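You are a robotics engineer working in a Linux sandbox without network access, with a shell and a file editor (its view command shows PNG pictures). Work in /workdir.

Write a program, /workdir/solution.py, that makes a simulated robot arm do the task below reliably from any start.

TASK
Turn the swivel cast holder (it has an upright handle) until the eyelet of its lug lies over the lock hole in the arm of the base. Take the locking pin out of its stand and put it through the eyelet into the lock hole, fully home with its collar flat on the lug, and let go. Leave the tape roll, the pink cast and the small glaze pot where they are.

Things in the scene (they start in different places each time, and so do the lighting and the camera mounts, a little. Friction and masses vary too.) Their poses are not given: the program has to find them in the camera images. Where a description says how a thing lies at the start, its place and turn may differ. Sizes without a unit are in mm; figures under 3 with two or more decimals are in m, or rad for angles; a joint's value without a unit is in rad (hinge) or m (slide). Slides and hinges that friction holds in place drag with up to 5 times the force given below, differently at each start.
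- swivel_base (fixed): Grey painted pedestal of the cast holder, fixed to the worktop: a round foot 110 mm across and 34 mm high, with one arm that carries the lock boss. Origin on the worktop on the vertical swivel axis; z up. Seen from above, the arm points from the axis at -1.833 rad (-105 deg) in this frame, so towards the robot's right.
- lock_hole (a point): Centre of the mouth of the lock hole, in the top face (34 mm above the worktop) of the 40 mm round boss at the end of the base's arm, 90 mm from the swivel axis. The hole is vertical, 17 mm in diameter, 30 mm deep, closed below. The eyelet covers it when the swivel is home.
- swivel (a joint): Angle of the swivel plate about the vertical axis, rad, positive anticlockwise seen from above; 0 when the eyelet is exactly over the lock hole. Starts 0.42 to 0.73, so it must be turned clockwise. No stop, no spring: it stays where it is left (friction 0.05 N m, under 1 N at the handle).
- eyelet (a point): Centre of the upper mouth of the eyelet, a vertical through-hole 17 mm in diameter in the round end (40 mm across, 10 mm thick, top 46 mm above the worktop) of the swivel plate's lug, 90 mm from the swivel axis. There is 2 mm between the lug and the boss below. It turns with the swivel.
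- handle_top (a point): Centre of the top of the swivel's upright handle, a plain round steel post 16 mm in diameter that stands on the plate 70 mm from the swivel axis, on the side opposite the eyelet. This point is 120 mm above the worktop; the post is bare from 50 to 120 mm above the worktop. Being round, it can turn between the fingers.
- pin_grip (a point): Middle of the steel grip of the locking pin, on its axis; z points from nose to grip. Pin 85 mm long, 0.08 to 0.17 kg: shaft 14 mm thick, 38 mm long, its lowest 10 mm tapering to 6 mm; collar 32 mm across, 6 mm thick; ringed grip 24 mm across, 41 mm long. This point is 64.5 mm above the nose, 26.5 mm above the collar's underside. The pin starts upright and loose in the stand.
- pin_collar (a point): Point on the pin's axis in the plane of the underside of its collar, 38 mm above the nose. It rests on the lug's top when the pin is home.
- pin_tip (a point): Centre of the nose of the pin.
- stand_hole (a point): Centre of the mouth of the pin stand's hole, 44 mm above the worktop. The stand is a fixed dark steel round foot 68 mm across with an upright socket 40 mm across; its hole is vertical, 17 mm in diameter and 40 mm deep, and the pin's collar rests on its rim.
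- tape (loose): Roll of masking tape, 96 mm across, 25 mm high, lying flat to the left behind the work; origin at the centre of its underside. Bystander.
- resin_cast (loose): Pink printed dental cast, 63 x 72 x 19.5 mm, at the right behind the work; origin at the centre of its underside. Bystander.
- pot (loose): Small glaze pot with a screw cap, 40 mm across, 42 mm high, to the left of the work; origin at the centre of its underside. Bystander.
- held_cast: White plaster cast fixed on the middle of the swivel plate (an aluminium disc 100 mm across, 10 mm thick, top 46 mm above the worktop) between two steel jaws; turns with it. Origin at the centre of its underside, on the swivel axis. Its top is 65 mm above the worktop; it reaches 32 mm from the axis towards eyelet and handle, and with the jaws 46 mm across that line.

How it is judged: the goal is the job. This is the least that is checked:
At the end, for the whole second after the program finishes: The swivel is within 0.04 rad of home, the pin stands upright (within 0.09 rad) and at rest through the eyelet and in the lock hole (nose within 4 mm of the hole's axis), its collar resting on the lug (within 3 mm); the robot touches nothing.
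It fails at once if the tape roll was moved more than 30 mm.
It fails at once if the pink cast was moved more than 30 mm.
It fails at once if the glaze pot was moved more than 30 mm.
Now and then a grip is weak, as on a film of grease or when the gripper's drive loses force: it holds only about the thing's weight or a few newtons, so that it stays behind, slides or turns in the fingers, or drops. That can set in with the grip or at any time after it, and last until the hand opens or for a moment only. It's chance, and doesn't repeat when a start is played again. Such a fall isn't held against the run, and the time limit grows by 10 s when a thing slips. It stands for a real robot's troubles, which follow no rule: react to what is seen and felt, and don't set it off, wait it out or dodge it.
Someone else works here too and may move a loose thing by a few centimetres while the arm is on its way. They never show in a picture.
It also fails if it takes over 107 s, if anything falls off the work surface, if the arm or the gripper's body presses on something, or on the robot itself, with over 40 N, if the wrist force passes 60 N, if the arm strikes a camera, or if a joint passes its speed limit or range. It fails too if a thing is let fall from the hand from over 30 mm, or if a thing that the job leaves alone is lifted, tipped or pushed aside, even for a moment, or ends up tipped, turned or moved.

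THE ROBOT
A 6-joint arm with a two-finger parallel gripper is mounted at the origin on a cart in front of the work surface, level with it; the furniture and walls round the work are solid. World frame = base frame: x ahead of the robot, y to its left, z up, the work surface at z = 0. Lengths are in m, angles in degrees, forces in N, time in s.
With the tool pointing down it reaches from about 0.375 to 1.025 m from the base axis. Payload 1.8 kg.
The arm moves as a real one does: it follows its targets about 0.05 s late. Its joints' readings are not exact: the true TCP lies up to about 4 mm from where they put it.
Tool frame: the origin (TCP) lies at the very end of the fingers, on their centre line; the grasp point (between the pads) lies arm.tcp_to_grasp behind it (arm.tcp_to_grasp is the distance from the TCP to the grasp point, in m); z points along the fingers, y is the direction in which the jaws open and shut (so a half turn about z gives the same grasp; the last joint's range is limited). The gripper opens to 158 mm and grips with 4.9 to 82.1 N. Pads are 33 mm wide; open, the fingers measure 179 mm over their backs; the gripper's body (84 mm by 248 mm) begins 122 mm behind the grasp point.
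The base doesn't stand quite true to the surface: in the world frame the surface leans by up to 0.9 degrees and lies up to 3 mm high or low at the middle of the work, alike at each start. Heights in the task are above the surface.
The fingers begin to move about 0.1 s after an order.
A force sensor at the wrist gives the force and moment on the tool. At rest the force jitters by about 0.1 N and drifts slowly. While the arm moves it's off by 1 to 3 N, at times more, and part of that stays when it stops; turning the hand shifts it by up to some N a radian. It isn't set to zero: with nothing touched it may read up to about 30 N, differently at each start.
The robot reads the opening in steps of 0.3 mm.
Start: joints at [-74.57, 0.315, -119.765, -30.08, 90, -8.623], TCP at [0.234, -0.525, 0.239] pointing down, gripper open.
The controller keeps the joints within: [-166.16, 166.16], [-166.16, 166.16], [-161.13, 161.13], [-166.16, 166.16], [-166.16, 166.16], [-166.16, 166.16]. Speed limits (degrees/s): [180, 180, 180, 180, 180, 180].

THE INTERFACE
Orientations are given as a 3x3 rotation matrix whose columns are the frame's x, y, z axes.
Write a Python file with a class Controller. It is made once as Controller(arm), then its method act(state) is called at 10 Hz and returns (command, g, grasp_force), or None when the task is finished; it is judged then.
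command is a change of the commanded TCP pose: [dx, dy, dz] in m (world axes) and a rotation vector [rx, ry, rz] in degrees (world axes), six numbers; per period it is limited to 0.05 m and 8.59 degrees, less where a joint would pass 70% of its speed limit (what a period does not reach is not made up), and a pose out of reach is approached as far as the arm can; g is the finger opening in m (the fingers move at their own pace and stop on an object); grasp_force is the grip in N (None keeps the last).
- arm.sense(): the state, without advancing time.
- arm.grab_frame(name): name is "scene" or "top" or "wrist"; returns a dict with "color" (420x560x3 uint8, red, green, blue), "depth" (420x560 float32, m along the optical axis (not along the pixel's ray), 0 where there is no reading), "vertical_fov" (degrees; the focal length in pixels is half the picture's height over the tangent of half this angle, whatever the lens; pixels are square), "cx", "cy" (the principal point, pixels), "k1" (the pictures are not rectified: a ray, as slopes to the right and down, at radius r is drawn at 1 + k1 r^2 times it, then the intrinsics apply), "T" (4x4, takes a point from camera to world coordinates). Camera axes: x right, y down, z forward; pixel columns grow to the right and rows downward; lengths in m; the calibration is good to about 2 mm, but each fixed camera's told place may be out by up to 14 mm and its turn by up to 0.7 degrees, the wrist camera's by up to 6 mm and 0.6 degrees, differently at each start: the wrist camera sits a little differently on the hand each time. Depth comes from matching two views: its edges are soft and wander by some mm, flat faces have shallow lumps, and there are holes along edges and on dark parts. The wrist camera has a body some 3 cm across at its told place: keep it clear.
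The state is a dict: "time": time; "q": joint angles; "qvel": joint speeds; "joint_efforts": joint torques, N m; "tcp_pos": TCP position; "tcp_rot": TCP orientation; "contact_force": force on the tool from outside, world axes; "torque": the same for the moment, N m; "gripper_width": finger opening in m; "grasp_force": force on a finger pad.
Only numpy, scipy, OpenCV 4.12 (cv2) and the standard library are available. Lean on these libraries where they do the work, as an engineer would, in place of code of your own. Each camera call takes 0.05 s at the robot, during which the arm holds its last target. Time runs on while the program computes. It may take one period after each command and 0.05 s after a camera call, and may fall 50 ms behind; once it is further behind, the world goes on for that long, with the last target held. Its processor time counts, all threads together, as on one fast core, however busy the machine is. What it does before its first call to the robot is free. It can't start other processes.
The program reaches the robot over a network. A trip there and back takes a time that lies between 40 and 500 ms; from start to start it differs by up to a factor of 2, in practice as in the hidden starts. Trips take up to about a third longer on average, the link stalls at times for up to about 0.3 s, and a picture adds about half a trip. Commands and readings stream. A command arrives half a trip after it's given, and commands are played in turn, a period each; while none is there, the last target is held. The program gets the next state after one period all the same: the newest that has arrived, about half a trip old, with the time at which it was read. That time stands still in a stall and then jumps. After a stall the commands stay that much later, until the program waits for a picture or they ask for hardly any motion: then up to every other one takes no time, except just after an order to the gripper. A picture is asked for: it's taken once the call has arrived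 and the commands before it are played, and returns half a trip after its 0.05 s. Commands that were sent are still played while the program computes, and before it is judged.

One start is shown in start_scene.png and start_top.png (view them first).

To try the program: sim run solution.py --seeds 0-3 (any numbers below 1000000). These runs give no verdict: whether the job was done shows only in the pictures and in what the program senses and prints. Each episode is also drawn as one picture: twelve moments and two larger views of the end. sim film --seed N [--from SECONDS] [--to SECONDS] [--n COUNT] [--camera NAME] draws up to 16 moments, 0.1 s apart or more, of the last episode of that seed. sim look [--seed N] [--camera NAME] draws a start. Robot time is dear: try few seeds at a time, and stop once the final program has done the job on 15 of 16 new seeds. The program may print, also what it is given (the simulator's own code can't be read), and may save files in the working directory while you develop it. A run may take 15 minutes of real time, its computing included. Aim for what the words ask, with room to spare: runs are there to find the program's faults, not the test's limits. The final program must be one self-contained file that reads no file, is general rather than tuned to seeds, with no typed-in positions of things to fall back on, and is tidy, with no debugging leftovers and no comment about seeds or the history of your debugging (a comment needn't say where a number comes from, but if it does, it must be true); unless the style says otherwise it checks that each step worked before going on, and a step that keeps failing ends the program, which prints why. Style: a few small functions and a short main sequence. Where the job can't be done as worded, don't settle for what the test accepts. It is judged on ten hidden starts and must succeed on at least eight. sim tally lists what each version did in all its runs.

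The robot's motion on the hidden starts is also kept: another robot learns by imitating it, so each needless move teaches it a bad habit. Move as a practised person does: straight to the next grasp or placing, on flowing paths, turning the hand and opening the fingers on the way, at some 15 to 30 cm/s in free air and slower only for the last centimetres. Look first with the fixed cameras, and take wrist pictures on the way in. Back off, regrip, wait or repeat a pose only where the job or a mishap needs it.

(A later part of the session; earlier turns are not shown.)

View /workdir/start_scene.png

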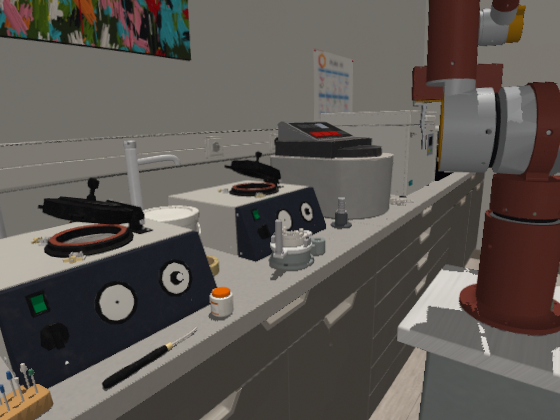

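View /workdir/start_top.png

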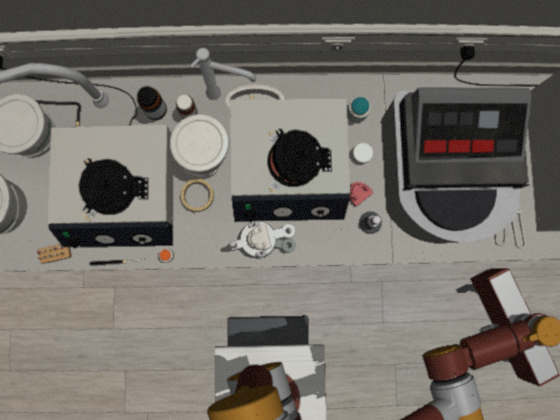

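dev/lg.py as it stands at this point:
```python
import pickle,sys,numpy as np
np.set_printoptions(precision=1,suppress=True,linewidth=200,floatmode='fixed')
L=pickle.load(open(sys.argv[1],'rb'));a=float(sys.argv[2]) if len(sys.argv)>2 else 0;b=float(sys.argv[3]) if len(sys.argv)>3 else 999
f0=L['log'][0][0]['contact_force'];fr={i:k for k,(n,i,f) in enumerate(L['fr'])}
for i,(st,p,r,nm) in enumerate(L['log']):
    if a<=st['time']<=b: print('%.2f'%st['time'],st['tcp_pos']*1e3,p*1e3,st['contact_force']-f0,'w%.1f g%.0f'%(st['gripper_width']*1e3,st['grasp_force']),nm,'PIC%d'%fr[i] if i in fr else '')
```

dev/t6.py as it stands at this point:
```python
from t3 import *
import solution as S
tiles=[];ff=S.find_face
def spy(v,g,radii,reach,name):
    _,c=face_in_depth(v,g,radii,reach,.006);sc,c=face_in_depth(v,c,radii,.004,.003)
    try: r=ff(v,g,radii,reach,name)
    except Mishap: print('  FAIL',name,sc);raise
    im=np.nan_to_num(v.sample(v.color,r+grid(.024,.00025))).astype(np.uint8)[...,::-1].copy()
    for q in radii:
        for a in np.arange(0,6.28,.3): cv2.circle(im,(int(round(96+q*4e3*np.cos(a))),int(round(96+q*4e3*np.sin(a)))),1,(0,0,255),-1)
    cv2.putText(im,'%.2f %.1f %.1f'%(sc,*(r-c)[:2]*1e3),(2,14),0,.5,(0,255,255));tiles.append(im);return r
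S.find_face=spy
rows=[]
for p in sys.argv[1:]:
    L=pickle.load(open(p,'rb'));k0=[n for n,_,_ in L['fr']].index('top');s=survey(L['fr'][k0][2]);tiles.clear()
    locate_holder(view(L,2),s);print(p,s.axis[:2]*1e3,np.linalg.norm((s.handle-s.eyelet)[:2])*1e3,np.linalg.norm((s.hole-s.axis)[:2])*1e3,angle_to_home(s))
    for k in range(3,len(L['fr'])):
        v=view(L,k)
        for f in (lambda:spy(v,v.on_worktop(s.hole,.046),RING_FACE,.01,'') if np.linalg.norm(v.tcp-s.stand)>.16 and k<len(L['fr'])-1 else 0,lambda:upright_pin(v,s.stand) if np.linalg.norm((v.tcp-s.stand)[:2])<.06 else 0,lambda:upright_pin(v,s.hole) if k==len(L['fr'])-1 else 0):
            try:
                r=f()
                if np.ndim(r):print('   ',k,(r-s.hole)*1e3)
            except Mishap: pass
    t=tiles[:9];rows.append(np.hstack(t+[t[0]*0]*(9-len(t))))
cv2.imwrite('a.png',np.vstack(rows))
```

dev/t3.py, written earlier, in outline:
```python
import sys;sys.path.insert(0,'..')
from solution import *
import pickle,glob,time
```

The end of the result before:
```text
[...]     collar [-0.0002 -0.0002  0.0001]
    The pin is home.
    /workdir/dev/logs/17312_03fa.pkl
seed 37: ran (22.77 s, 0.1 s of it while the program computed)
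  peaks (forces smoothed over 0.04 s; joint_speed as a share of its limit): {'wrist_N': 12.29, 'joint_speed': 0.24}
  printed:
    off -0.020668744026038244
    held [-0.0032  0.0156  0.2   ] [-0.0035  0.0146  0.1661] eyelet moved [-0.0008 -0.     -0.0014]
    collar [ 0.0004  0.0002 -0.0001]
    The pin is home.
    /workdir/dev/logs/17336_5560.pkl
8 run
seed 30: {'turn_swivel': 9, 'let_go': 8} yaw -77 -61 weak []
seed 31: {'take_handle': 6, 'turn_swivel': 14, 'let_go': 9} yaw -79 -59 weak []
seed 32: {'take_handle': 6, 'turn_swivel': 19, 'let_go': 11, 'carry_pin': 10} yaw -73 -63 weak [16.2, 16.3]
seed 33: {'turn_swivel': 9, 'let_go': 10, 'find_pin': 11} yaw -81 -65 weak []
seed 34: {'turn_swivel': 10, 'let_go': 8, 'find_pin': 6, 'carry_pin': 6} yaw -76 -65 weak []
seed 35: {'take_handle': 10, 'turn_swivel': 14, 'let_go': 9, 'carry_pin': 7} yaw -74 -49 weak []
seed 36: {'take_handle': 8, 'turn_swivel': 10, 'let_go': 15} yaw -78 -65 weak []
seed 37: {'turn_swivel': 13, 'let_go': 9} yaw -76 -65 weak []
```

```bash
cd /workdir/dev; python3 lg.py logs/17236_0518.pkl 5.5 18.5; python3 lg.py logs/17235_4646.pkl 6 9;  python3 t6.py logs/172[3]* logs/173*
```

View /workdir/dev/a.png

```text
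5.91 [437.7 125.8 164.5] [429.9 123.5 157.0] [-0.2 -0.0 -0.0] w100.1 g0 take_handle 
6.03 [437.8 125.8 164.5] [424.1 121.5 145.1] [-0.2 -0.1 -0.1] w100.1 g0 take_handle 
6.16 [437.8 125.8 164.5] [420.8 120.4 131.6] [-0.1 -0.3  0.1] w100.1 g0 take_handle 
6.23 [438.1 125.8 164.7] [419.4 119.9 120.7] [-0.4 -0.3 -0.7] w100.1 g0 take_handle 
6.36 [437.3 125.8 162.9] [418.9 119.8 112.8] [ 2.0 -0.0  1.9] w79.1 g0 take_handle 
6.46 [428.6 125.3 151.8] [418.8 119.7 107.8] [-1.2  1.2  0.5] w50.8 g0 take_handle 
6.53 [424.6 124.0 143.0] [418.8 119.7 105.8] [-1.3 -1.0  0.8] w42.8 g0 take_handle 
6.66 [420.4 123.4 125.4] [418.8 119.7 105.8] [-1.1  1.6 -0.3] w40.1 g0 close_on 
6.72 [420.0 122.9 119.7] [418.8 119.7 105.8] [-0.8  0.5 -0.0] w40.1 g0 close_on 
6.72 [420.0 122.9 119.7] [418.8 119.7 105.8] [-0.8  0.5 -0.0] w40.1 g0 close_on 
6.96 [419.4 121.7 106.4] [418.8 119.7 105.8] [-0.5 -0.9 -0.5] w40.1 g0 close_on 
7.03 [419.5 121.4 105.7] [418.8 119.7 105.8] [-0.3  0.8 -0.5] w40.1 g0 close_on 
7.09 [419.7 120.9 105.9] [418.8 119.7 105.8] [-0.2  0.1  0.1] w40.1 g0 close_on 
7.26 [419.7 120.0 105.6] [418.8 119.7 105.8] [ 0.0 -0.3 -0.2] w23.7 g0 close_on 
7.35 [419.5 120.0 105.5] [420.2 120.5 105.8] [-0.4  0.3  0.5] w15.9 g7 turn_swivel 
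7.45 [419.5 120.0 105.5] [425.6 123.3 105.8] [-0.3  0.5  0.6] w15.9 g8 turn_swivel 
7.55 [419.5 120.0 105.5] [432.4 126.1 105.8] [-0.3  0.6  0.9] w15.9 g8 turn_swivel 
7.64 [419.5 120.0 105.5] [439.6 128.1 105.8] [-0.0  0.5  0.9] w15.9 g8 turn_swivel 
7.76 [419.5 120.0 105.5] [446.9 129.4 105.8] [0.2 0.8 1.0] w15.9 g8 turn_swivel 
7.84 [419.5 120.0 105.5] [454.3 129.9 105.8] [-0.1  0.6  1.5] w15.9 g8 turn_swivel 
7.96 [421.5 121.2 105.2] [461.2 129.6 105.8] [-4.8  1.6 10.8] w15.9 g8 turn_swivel 
8.04 [426.2 123.3 104.8] [465.3 129.1 105.8] [-4.9  2.7  9.7] w15.9 g8 turn_swivel 
8.16 [434.0 125.9 104.3] [466.8 128.9 105.8] [-4.2  3.3  7.6] w15.9 g8 turn_swivel 
8.26 [441.1 127.3 104.0] [466.8 128.9 105.8] [-3.8  2.7  6.0] w15.9 g8 turn_swivel 
8.31 [444.3 127.8 103.7] [469.0 128.5 105.8] [-12.3   2.8  14.3] w15.9 g8 turn_swivel PIC3
8.98 [465.4 127.2 103.2] [470.8 128.1 105.8] [ -1.5  -0.9 -13.6] w15.9 g8 turn_swivel 
9.16 [466.1 127.1 103.8] [470.8 128.1 105.8] [ -1.7  -1.7 -13.9] w15.9 g8 turn_swivel 
9.23 [466.2 127.1 103.9] [468.6 128.5 105.8] [ -1.9  -2.0 -13.6] w15.9 g8 turn_swivel PIC4
9.79 [472.2 126.6 106.6] [465.1 129.1 105.8] [-3.2 -4.9 -9.9] w15.9 g8 turn_swivel 
9.92 [472.2 126.6 106.6] [463.4 129.4 105.8] [ -3.1  -4.8 -10.0] w15.9 g8 turn_swivel 
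9.98 [472.2 126.6 106.6] [463.4 129.4 105.8] [ -3.2  -4.9 -10.0] w15.9 g8 turn_swivel 
10.08 [472.2 126.6 106.6] [463.4 129.4 105.8] [-3.2 -4.7 -9.9] w15.9 g8 let_go PIC5
10.82 [466.8 128.1 106.9] [463.4 129.4 105.8] [ 1.5 -5.2 -7.2] w15.9 g8 let_go 
10.93 [466.8 128.1 106.9] [463.4 129.4 105.8] [ 1.4 -5.2 -7.3] w15.9 g8 let_go 
11.03 [466.8 128.1 106.9] [463.4 129.4 105.8] [ 1.5 -5.1 -7.2] w15.9 g8 let_go 
11.12 [466.8 128.1 106.9] [463.4 129.4 105.8] [ 1.5 -5.2 -7.2] w15.9 g8 let_go 
11.23 [468.2 132.7 109.0] [463.4 129.4 107.0] [ 0.3 -0.8  1.3] w29.1 g0 find_pin 
11.26 [467.8 132.1 108.5] [463.4 129.1 112.4] [ 0.0 -2.2  0.3] w30.4 g0 find_pin 
11.37 [466.3 132.6 107.6] [463.2 127.2 123.6] [-0.7 -0.5  0.3] w31.7 g0 find_pin 
11.53 [465.0 132.4 106.7] [462.6 120.0 137.4] [ 0.2 -0.2 -0.2] w32.0 g0 find_pin 
11.62 [464.8 132.5 107.0] [461.4 107.2 145.9] [-0.6  0.1 -0.5] w32.0 g0 find_pin 
11.72 [464.8 131.6 108.7] [459.6  87.6 148.4] [ 2.0  0.8 -0.5] w32.0 g0 find_pin 
11.82 [459.4 131.0 110.8] [457.2  62.1 147.9] [-0.5  1.1 -2.8] w32.0 g0 find_pin 
11.93 [459.1 130.2 124.3] [454.7  35.3 148.0] [-0.8  2.9 -0.5] w32.0 g0 find_pin 
11.99 [459.6 124.6 134.3] [452.2   8.5 148.2] [-1.3 -0.8 -1.0] w32.0 g0 find_pin 
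12.13 [459.9 106.6 147.3] [449.7 -18.3 148.5] [-0.5  2.4  0.4] w32.0 g0 find_pin 
12.20 [461.6  92.1 150.8] [447.3 -45.1 148.9] [0.5 0.5 2.7] w32.0 g0 find_pin 
12.32 [457.9  60.0 149.4] [444.8 -71.9 149.4] [-0.4 -1.5 -0.4] w32.0 g0 find_pin 
12.43 [455.5  30.7 149.3] [442.3 -98.7 150.0] [ 0.5 -0.3  0.7] w32.0 g0 find_pin 
12.52 [453.8   8.1 149.8] [ 439.8 -125.5  150.5] [-1.1 -1.8  1.3] w32.0 g0 find_pin 
12.64 [451.1 -25.4 150.2] [ 437.3 -152.3  150.9] [-0.3 -0.2 -1.0] w47.6 g0 find_pin 
12.71 [449.5 -43.6 150.5] [ 434.8 -179.1  150.9] [ 0.1  0.1 -0.7] w54.1 g0 find_pin 
12.84 [444.1 -78.4 149.9] [ 432.5 -204.7  150.4] [-0.4  0.5 -0.9] w56.0 g0 find_pin 
12.93 [ 441.6 -102.6  150.9] [ 430.4 -226.9  149.4] [0.4 1.0 0.2] w56.0 g0 find_pin 
13.03 [ 439.7 -129.5  151.8] [ 428.7 -245.7  147.9] [-1.3 -0.7  0.6] w56.0 g0 find_pin 
13.12 [ 437.5 -151.8  151.9] [ 427.2 -261.0  145.8] [-0.8 -1.4  0.4] w56.0 g0 find_pin 
13.23 [ 434.2 -182.2  151.1] [ 426.1 -272.8  143.1] [ 0.5 -0.2 -0.9] w56.0 g0 find_pin 
13.34 [ 431.0 -208.0  149.5] [ 425.4 -280.7  139.7] [-0.8 -0.8 -0.3] w56.0 g0 find_pin 
13.43 [ 429.4 -227.1  148.3] [ 425.1 -284.4  135.9] [ 0.4 -2.6  0.2] w56.0 g0 find_pin 
13.53 [ 428.3 -243.4  146.8] [ 425.0 -284.8  134.0] [ 0.1 -0.4 -0.4] w56.0 g0 find_pin 
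13.56 [ 428.0 -249.0  146.2] [ 425.6 -284.5  131.3] [-0.3 -0.8  0.5] w56.0 g0 take_pin PIC6
14.23 [ 425.9 -284.8  133.6] [ 427.1 -283.6  123.4] [ 0.2 -0.0  0.3] w56.0 g0 take_pin 
14.34 [ 425.8 -284.8  133.5] [ 428.8 -282.7  110.2] [-0.2 -0.2 -0.1] w56.0 g0 take_pin 
14.43 [ 425.9 -284.9  133.6] [ 429.0 -282.6   93.5] [-0.2 -0.3  0.1] w56.0 g0 take_pin 
14.55 [ 427.0 -285.6  133.6] [ 429.0 -282.6   79.5] [0.3 0.2 0.6] w56.0 g0 take_pin 
14.62 [ 428.5 -287.5  132.3] [ 429.0 -282.6   68.8] [-1.0 -0.7  1.7] w56.0 g0 take_pin 
14.74 [ 428.6 -287.6  119.7] [ 429.0 -282.6   61.1] [-0.4  0.2  0.3] w56.0 g0 take_pin 
14.80 [ 429.2 -287.2  111.0] [ 429.0 -282.6   56.7] [ 0.5  0.1 -0.3] w56.0 g0 take_pin 
14.95 [ 428.0 -286.4   85.5] [ 429.0 -282.6   55.1] [-0.1 -0.4 -1.8] w56.0 g0 take_pin 
15.04 [ 428.0 -286.5   73.8] [ 429.0 -282.6   55.1] [-0.9 -0.9 -1.4] w56.0 g0 close_on 
15.14 [ 428.3 -286.4   64.4] [ 429.0 -282.6   55.1] [ 0.3  0.1 -0.2] w56.0 g0 close_on 
15.24 [ 428.2 -286.0   58.1] [ 429.0 -282.6   55.1] [-0.5 -0.1 -0.1] w56.0 g0 close_on 
15.35 [ 428.5 -284.8   54.9] [ 429.0 -282.6   55.1] [-0.4 -0.1 -0.6] w56.0 g0 close_on 
15.44 [ 429.3 -284.1   54.8] [ 429.0 -282.6   55.1] [ 0.2 -0.3  0.0] w56.0 g0 close_on 
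15.55 [ 429.6 -283.4   54.7] [ 429.0 -282.6   55.1] [-0.2  0.0 -0.1] w37.4 g0 close_on 
15.63 [ 429.6 -283.0   54.7] [ 429.0 -282.6   56.3] [-0.2 -0.1 -0.1] w23.7 g13 carry_pin 
15.72 [ 429.6 -282.9   54.7] [ 429.0 -282.6   60.2] [-0.2 -0.3  0.3] w23.7 g13 carry_pin 
15.84 [ 429.6 -282.8   54.6] [ 429.0 -282.6   70.3] [-0.2 -0.3  0.5] w23.7 g6 carry_pin 
15.91 [ 429.6 -282.7   54.6] [ 429.0 -282.6   86.1] [-0.1 -0.2  0.4] w23.9 g5 carry_pin 
16.06 [ 429.6 -282.6   54.5] [ 429.0 -282.6  102.8] [-0.1 -0.3  0.4] w23.9 g5 carry_pin 
16.15 [ 428.7 -282.1   55.8] [ 429.0 -282.6  116.2] [-0.7 -0.3 -1.4] w23.9 g5 carry_pin 
16.23 [ 427.8 -280.7   59.3] [ 429.1 -282.1  126.1] [ 1.2 -0.8 -2.0] w23.9 g5 carry_pin 
16.34 [ 426.1 -278.9   72.3] [ 429.4 -275.8  132.8] [ 0.5 -0.7 -2.3] w23.9 g5 carry_pin 
16.44 [ 427.2 -279.9   90.1] [ 429.4 -275.8  132.8] [ 0.5 -0.1  1.1] w17.2 g0 let_go 
16.54 [ 427.9 -280.7  106.8] [ 429.4 -275.8  132.8] [ 1.0 -0.2  1.0] w2.2 g0 let_go 
16.64 [ 427.5 -280.9  118.7] [ 429.4 -275.8  132.8] [ 0.1 -0.7  1.1] w0.5 g0 let_go 
16.73 [ 427.2 -279.6  125.9] [ 429.4 -275.8  132.8] [-2.0 -2.6  0.8] w0.5 g0 let_go 
16.84 [ 429.2 -273.5  132.1] [ 429.4 -275.8  132.8] [0.5 2.8 1.7] w0.5 g0 let_go 
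16.93 [ 428.4 -274.7  131.7] [ 429.4 -275.8  132.8] [-1.6 -0.7 -0.9] w14.8 g0 let_go 
17.02 [ 429.3 -275.2  132.5] [ 429.3 -276.9  130.2] [-0.5 -1.3 -0.0] w40.3 g0 take_pin PIC7
17.61 [ 429.8 -275.5  132.4] [ 429.3 -279.9  122.5] [-0.3 -0.7  0.2] w56.0 g0 take_pin 
17.71 [ 429.9 -275.2  132.2] [ 429.2 -283.2  109.4] [-0.2 -0.3 -0.0] w56.0 g0 take_pin 
17.82 [ 429.9 -275.3  132.2] [ 429.2 -283.6   94.2] [-0.2 -0.0  0.2] w56.0 g0 take_pin 
17.92 [ 429.6 -275.0  130.0] [ 429.2 -283.6   80.0] [ 0.2 -0.4  0.1] w56.0 g0 take_pin 
18.02 [ 432.4 -277.3  124.9] [ 429.2 -283.6   69.0] [1.2 0.1 0.6] w56.0 g0 take_pin 
18.12 [ 434.7 -282.9  115.2] [ 429.2 -283.6   61.2] [ 1.0 -0.4  1.1] w56.0 g0 take_pin 
18.21 [ 433.5 -283.2  100.0] [ 429.2 -283.6   56.6] [-0.9  0.6 -0.5] w56.0 g0 take_pin 
18.30 [ 432.8 -282.8   85.6] [ 429.2 -283.6   55.0] [-0.5 -0.4 -0.6] w56.0 g0 take_pin 
18.41 [ 432.6 -282.6   71.7] [ 429.2 -283.6   55.0] [-0.8 -0.8 -1.2] w56.0 g0 close_on 
6.00 [458.2  13.1 144.9] [449.3  17.6 107.4] [-0.6  0.5  1.9] w41.7 g0 take_handle 
6.07 [454.3  15.0 134.8] [449.3  17.6 105.2] [ 0.5 -0.8 -0.9] w40.3 g0 take_handle 
6.21 [450.9  17.2 118.7] [449.3  17.6 105.2] [-0.6 -1.0 -1.1] w40.1 g0 close_on 
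6.29 [451.6  17.4 112.8] [449.3  17.6 105.2] [ 0.6 -1.0 -0.9] w40.1 g0 close_on 
6.39 [450.6  17.9 107.1] [449.3  17.6 105.2] [ 0.4  1.0 -1.1] w40.1 g0 close_on 
6.50 [450.4  18.0 105.1] [449.3  17.6 105.2] [ 0.3  0.9 -0.8] w40.1 g0 close_on 
6.58 [450.6  17.8 105.4] [449.3  17.6 105.2] [-0.1  0.2  0.1] w31.7 g0 close_on 
6.71 [450.3  17.7 105.2] [451.1  18.2 105.2] [-0.3 -0.0  0.4] w15.9 g7 turn_swivel 
6.78 [450.3  17.7 105.2] [457.3  20.1 105.2] [ 0.5 -0.2  0.3] w15.9 g8 turn_swivel 
6.88 [450.3  17.7 105.2] [464.8  21.5 105.2] [ 1.0 -0.4  0.1] w15.9 g8 turn_swivel 
6.98 [450.3  17.7 105.2] [472.3  22.1 105.2] [ 1.1 -0.3  0.4] w15.9 g8 turn_swivel 
7.10 [451.1  18.0 105.0] [479.9  21.9 105.2] [-6.0 -0.1 13.6] w15.9 g8 turn_swivel 
7.20 [456.4  19.9 104.5] [487.1  20.9 105.2] [-4.2  0.3 11.8] w15.9 g8 turn_swivel 
7.30 [463.4  21.7 104.1] [491.6  19.8 105.2] [-4.5  0.8  9.9] w15.9 g8 turn_swivel 
7.41 [471.4  22.8 103.7] [493.2  19.4 105.2] [-4.5  2.4  7.8] w15.9 g8 turn_swivel 
7.51 [478.9  23.0 103.4] [493.2  19.4 105.2] [-4.1  2.6  6.0] w15.9 g8 turn_swivel 
7.60 [485.4  22.4 103.2] [495.2  18.8 105.2] [-2.8  2.8  4.4] w15.9 g8 turn_swivel PIC3
8.17 [491.9  21.3 103.2] [495.2  18.8 105.2] [-3.2  3.8 -3.0] w15.9 g8 turn_swivel 
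8.28 [491.9  21.3 103.2] [495.2  18.8 105.2] [-2.8  3.8 -4.3] w15.9 g8 let_go PIC4
8.81 [493.8  20.5 103.3] [495.2  18.8 105.2] [-3.0  4.0 -8.0] w15.9 g8 let_go 
8.89 [493.9  20.5 103.3] [495.2  18.8 105.2] [-3.0  4.1 -8.2] w15.9 g8 let_go 
8.89 [493.9  20.5 103.3] [495.2  18.8 105.2] [-3.0  4.1 -8.2] w15.9 g8 let_go 
logs/17235_4646.pkl [474.  -47.1] 158.1221365049486 89.70381402129576 -0.6374859607219232
    3 [ 2.8 -0.  12.3]
    4 [-0.6  1.  12.3]
    5 [   9. -196.    7.]
    6 [-0.6  0.6 11.6]
    7 [ 1.  -1.4 11.5]
logs/17235_7014.pkl [462.5  32.1] 157.77581158156914 88.80995627088924 -0.6006770744833627
    3 [ 2.2 -0.  12.4]
    4 [  12.5 -254.1    6.8]
    5 [ 2.2 -0.  11.9]
    6 [ 0.2 -0.8 12. ]
logs/17235_e0c8.pkl [459.2   9.9] 159.73496273625767 88.80276911855806 -0.6706222277152936
    3 [-1.   0.2 12.4]
    4 [  12.3 -195.     7.2]
    5 [-1.8  0.2 11.6]
    6 [ 0.2 -1.2 11.6]
logs/17236_0518.pkl [455.   60.2] 159.19711845473122 89.27277757175759 -0.7079633908149883
    3 [ 5.2 -1.2 12.6]
    4 [-6.6  1.6 12.5]
    5 [ 0.8 -0.4 12.6]
    6 [ -11.7 -254.7    7.5]
    7 [ -11.5 -255.7    7.5]
    8 [ 1.6  0.4 12.6]
    9 [ 2.  -0.2 12.8]
logs/17304_7db1.pkl [451.6  80.8] 158.33293077485052 89.7966415268988 -0.5708055393267837
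    3 [ 1.2  0.6 12.5]
    4 [  13.6 -210.9    7.3]
    5 [ 0.2 -0.6 11.8]
    6 [ 0.4 -1.  11.9]
logs/17305_cc75.pkl [461.4  14.9] 157.60494642111775 87.82970388918018 -0.4563737325342698
    3 [ 1.6 -1.  12.1]
    4 [ -12.6 -267.8    7.2]
    5 [-1.4 -1.  12.5]
    6 [-1.2 -1.  12.5]
logs/17312_03fa.pkl [463.7 -32.1] 159.35890888578825 90.27673930872805 -0.6621572910704492
    3 [-0.2  0.6 12.8]
    4 [  -1.9 -111.     8.1]
    5 [-0.8  1.  11.6]
    6 [-1.   0.  11.7]
logs/17336_5560.pkl [469.5  46.6] 158.59305322016348 88.81295279870997 -0.5297728187057427
    3 [ 1.8 -0.6 12.5]
    4 [  14.9 -295.4    5.4]
    5 [ 1.2 -0.8 11.1]
    6 [ 1.4 -0.6 10.9]
```

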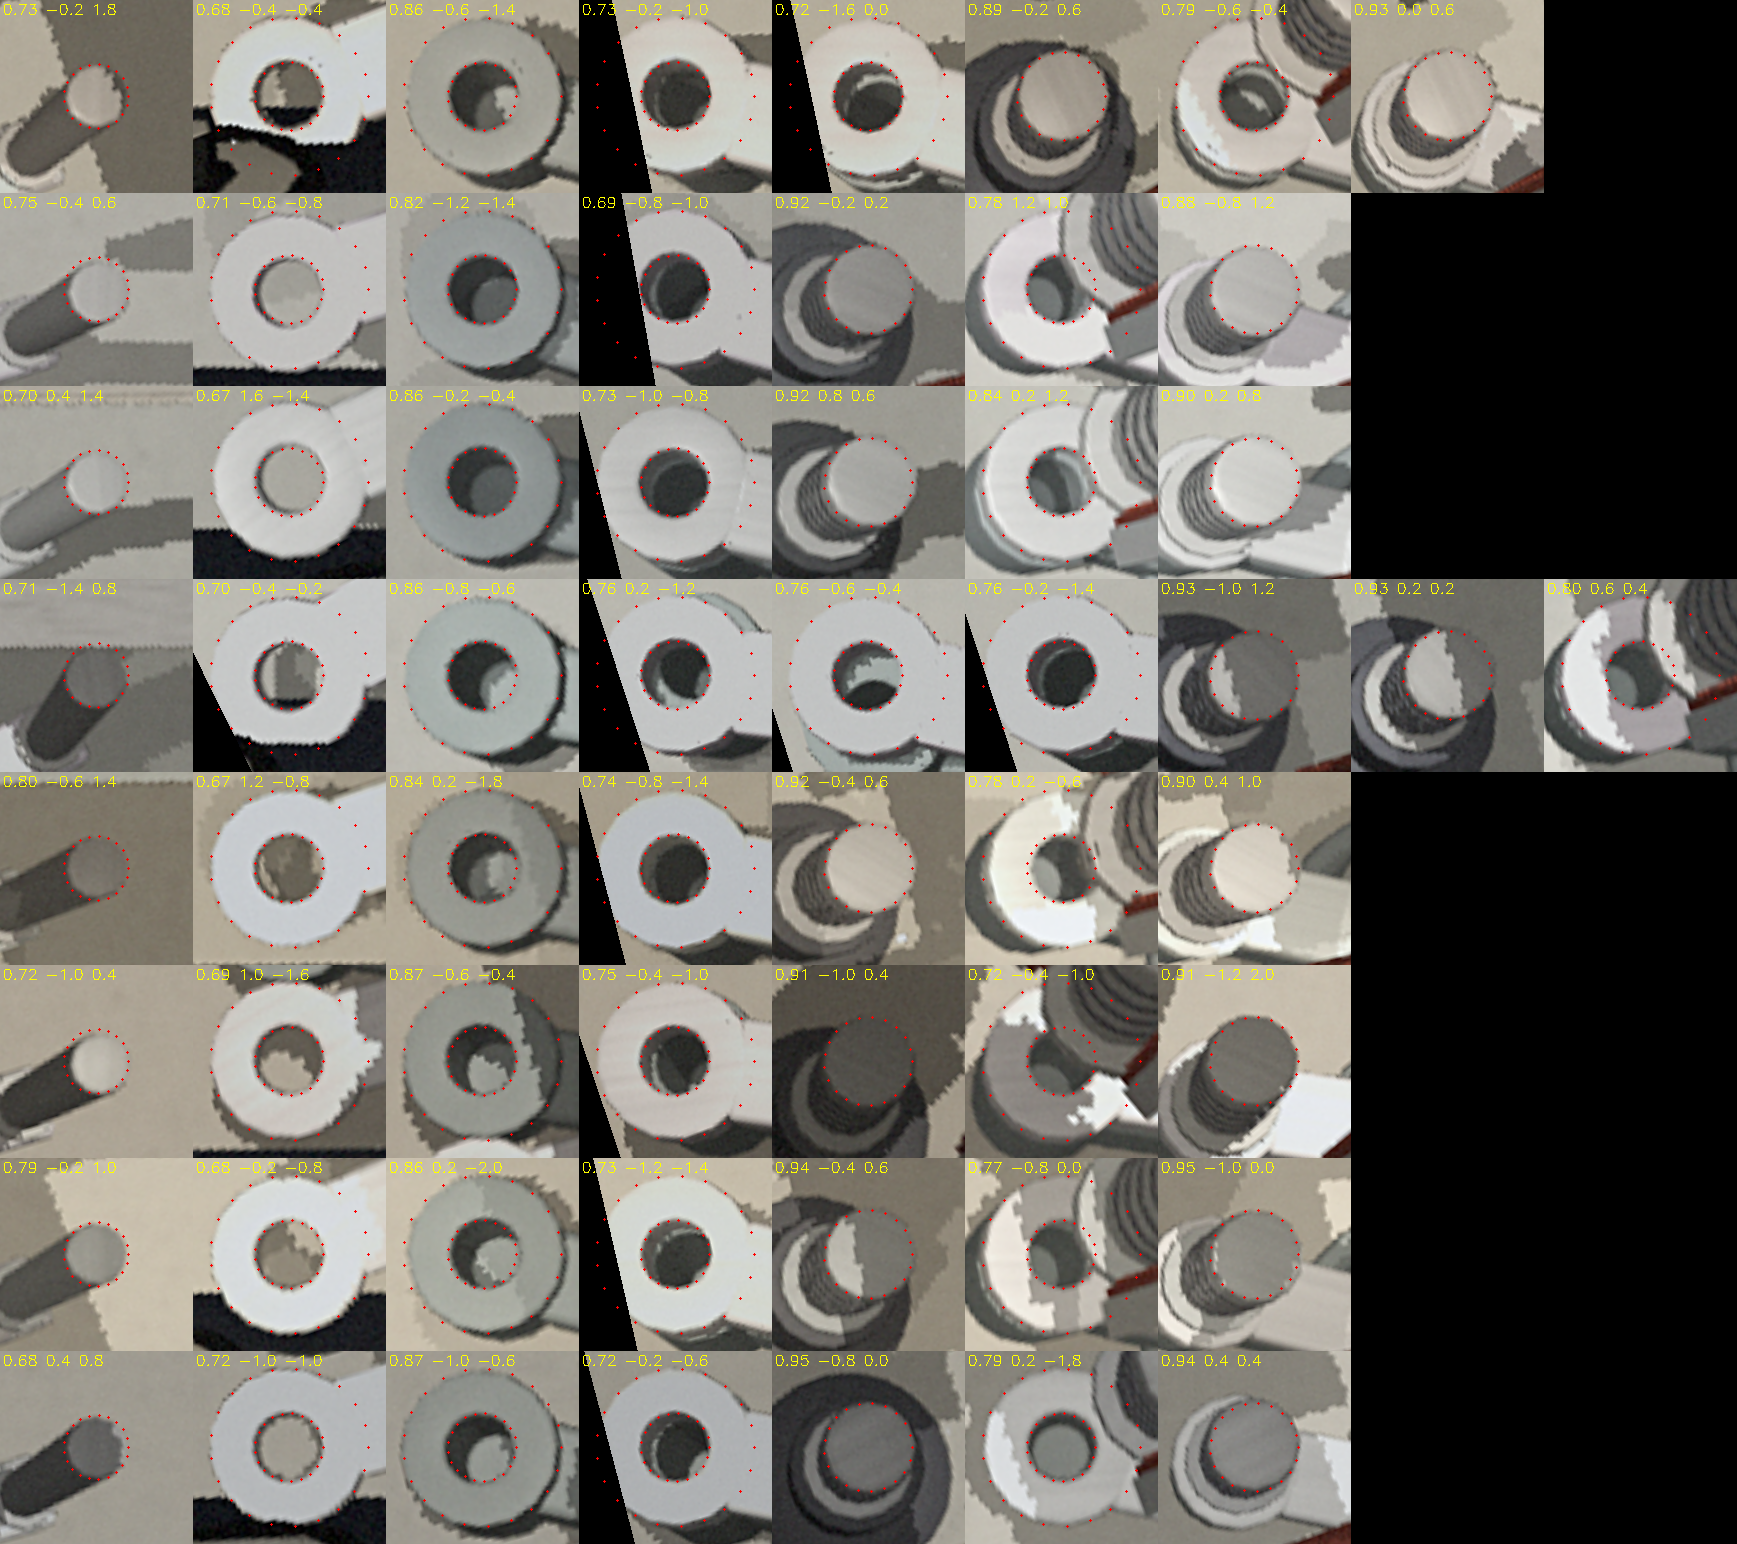

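```bash
cd /workdir/dev; cat > t9.py <<'E'
from t3 import *
seen=set()
for p in sorted(glob.glob('logs/*.pkl')):
    L=pickle.load(open(p,'rb'));f=L['fr'][1][2];key=round(f['T'][0,3],5)
    if key in seen: continue
    seen.add(key);t=time.process_time();s=survey(f);t1=time.process_time()-t
    v=View(f,f['T']);ch=height_map(levelled(v.xyz[f['depth']>0]),.003);o=[]
    for D in([(0, 0.055, BOSS_TOP), (0, 0.05, LUG_TOP), (0, 0.032, 0.062)],[(0, 0.034, 0.006), (0, 0.02, STAND_TOP), (0, 0.012, 0.085)]):
        e,q=match(ch,D);c2=SimpleNamespace(**vars(ch));c2.heights=ch.heights.copy();i,j=np.rint((q-ch.corner)[:2]/.003).astype(int);c2.heights[max(i-12,0):i+12,j-12:j+12]=0
        e2,q2=match(c2,D);o+=['%.1f/%.1f'%(e*1e3,e2*1e3),q2[:2]*1e3]
    h0,e0=s.handle.copy(),s.eyelet.copy();t=time.process_time();w=view(L,2);locate_holder(w,s);t2=time.process_time()-t
    C=L['fr'][0][2]['color'].astype(float);V=View(L['fr'][0][2],L['mount'][0]);x,y,z=V.xyz.transpose(2,0,1);pad=(abs(abs(y)-.079)<.008)&(abs(x)<.008)&(abs(z+.025)<.012)
    print(p[5:15],*o,'dh',(s.handle-h0)[:2]*1e3,'de',(s.eyelet-e0-s.handle+h0)[:2]*1e3,'off',camera_offset(V,.1579)*1e3,'red %.2f'%(C[pad][:,0]>1.5*C[pad][:,1]+3).mean(),'z %.1f'%(s.eyelet[2]*1e3),'ax',s.axis[:2]*1e3,'t %.2f %.2f'%(t1,t2))
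E
python3 t9.py
```

```text
16464_bcee 14.2/30.9 [452.7  13. ] 6.9/15.2 [401.7 319. ] dh [  4.2 -18.8] de [12.8  4. ] off [0.5 3.8 1. ] red 0.46 z 47.1 ax [459.5  65. ] t 0.16 0.20
16464_fb48 15.6/34.3 [470.1 -89. ] 8.3/15.0 [416.1 301. ] dh [-10.6   3.6] de [8.  4.4] off [ 1.1 -1.6  1.1] red 0.87 z 46.1 ax [469.  -14.5] t 0.14 0.15
16778_2910 17.7/33.1 [482. -20.] 7.7/14.2 [419. 295.] dh [-19.6  -6.8] de [-0.4  1. ] off [-2.5 -3.6  2.9] red 0.34 z 48.6 ax [465.2  45.7] t 0.13 0.14
16778_5f6b 13.3/30.4 [461.3  28. ] 7.2/16.5 [ 713.3 -284. ] dh [-3.4 -6. ] de [-11.6  -2. ] off [-3.6  0.6  3.2] red 0.89 z 47.6 ax [458.8  93.2] t 0.14 0.13
16778_b124 20.6/34.5 [464.7   4. ] 6.2/17.0 [ 707.7 -284. ] dh [-0.2 -4.6] de [7.4 2.8] off [ 1.1  3.8 -3.7] red 0.90 z 47.5 ax [473.7  69.6] t 0.10 0.13
16778_cedb 12.5/28.9 [434.3 -56. ] 10.0/16.3 [389.3 295. ] dh [13.6  5.2] de [1.  2.4] off [ 2.7 -2.5 -2.5] red 0.97 z 45.9 ax [454.3  22.3] t 0.10 0.14
16805_3d3a 19.4/34.6 [ 441. -230.] 8.8/15.7 [408. 328.] dh [ 6.  -5.8] de [-6.2 -2. ] off [ 0.7 -1.4  0.9] red 0.24 z 46.1 ax [474.2 -32.7] t 0.11 0.11
16809_4fce 13.2/30.7 [461.1  22. ] 11.0/16.6 [ 710.1 -281. ] dh [ 4.8 -3.2] de [-18.   -4.8] off [-2.   5.3  4.1] red 0.25 z 46.0 ax [458.   91.7] t 0.18 0.12
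16810_38d8 15.7/33.1 [452.6 -38. ] 8.7/16.8 [ 698.6 -305. ] dh [ 2.4 15. ] de [8.8 3.6] off [1.3 0.6 3.3] red 0.06 z 45.9 ax [461.9  50.6] t 0.07 0.14
16816_adc5 15.9/31.9 [449.6 -17. ] 8.4/16.1 [395.6 298. ] dh [ 5.6 -7.8] de [15.  5.] off [-5.2  0.7  3.2] red 0.95 z 47.0 ax [461.8  49.4] t 0.10 0.12
16825_e611 17.5/34.9 [470.1 -22.9] 7.0/15.4 [413.1 277.1] dh [-8.2 -9.2] de [9. 5.] off [ 1.4 -1.   3.6] red 0.88 z 47.4 ax [465.8  39.1] t 0.13 0.15
16837_03c8 21.7/32.5 [479.3 -62. ] 9.8/14.4 [410.3 328. ] dh [-16.  -11.8] de [21.6  4.2] off [-1.   3.  -3.7] red 0.55 z 51.8 ax [475.8   0. ] t 0.11 0.17
16837_f54b 13.4/31.4 [459.3 -74. ] 9.0/15.4 [402.3 277. ] dh [ 2.8 18.6] de [-8. -1.] off [-2.  -0.3  1.8] red 0.87 z 45.8 ax [458.6  16.2] t 0.17 0.10
16845_28fc 21.2/32.3 [479.4 -23. ] 8.1/13.9 [422.4 304. ] dh [-15.6 -12.6] de [10.6  4.6] off [-4.3 -0.8  2.1] red 0.88 z 48.1 ax [471.4  38.4] t 0.07 0.10
17235_4646 19.1/34.2 [ 485.5 -113. ] 8.9/17.5 [ 725.5 -287. ] dh [-15.2  -1.2] de [1.6 2.6] off [-5.3 -4.8  1.2] red 0.81 z 46.4 ax [474.  -47.1] t 0.15 0.17
17235_7014 15.8/32.9 [464.5 -41. ] 7.5/17.4 [ 701.5 -287. ] dh [-0.4  3.6] de [-3.6  1.2] off [-7.7 -0.1 -1. ] red 0.87 z 47.8 ax [462.5  32.1] t 0.12 0.15
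17235_e0c8 12.6/32.0 [449.1 -74. ] 6.8/12.9 [395.1 265. ] dh [13.4 10.4] de [-7.4 -3.4] off [ 0.4 -0.  -2.7] red 0.84 z 48.1 ax [459.2   9.9] t 0.12 0.17
17236_0518 13.6/33.3 [467.9  16. ] 9.3/14.8 [413.9 322. ] dh [ -9.4 -25.2] de [12.6  7.8] off [-2.3  0.9  2.1] red 0.82 z 47.4 ax [455.   60.2] t 0.13 0.16
17304_7db1 11.9/31.0 [456.4  -5. ] 7.4/15.7 [399.4 286. ] dh [-0.6 15.4] de [4.2 3.2] off [1.3 1.8 0.7] red 0.90 z 48.0 ax [451.6  80.8] t 0.12 0.16
17305_cc75 14.8/29.5 [461. -59.] 9.4/16.4 [404. 289.] dh [-1.   3.4] de [3.  3.4] off [ 1.4 -1.2 -4. ] red 0.83 z 46.9 ax [461.4  14.9] t 0.11 0.17
17312_03fa 15.9/33.2 [ 458.1 -110. ] 7.8/11.8 [407.1 250. ] dh [ 4.8 10. ] de [8.8 4.2] off [-3.4 -2.5 -3.4] red 0.89 z 47.4 ax [463.7 -32.1] t 0.13 0.16
17336_5560 18.5/33.8 [479.2 -17. ] 7.7/14.9 [419.2 292. ] dh [-13.6  -4.2] de [9. 4.] off [-1.   1.2 -3.9] red 0.85 z 48.4 ax [469.5  46.6] t 0.11 0.15
216081305. 14.2/31.4 [459.6  16. ] 7.7/14.4 [414.6 322. ] dh [-3.4  0. ] de [-1.   1.2] off [-6.5 -1.6 -2.6] red 0.86 z 48.0 ax [461.8  91.5] t 0.11 0.16
216081306. 18.7/33.2 [455.7 -80. ] 8.6/13.2 [404.7 274. ] dh [ 8.4 -5.4] de [12.6  7. ] off [-3.4 -0.2 -4.7] red 0.40 z 45.8 ax [472.7 -13.3] t 0.15 0.19
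216353878. 12.1/30.8 [464.1  22. ] 7.5/13.7 [440.1 253. ] dh [-13.4  -2. ] de [-3.   2.4] off [ 1.9 -1.2 -0.8] red 0.83 z 48.2 ax [458.4  90.1] t 0.18 0.17
```

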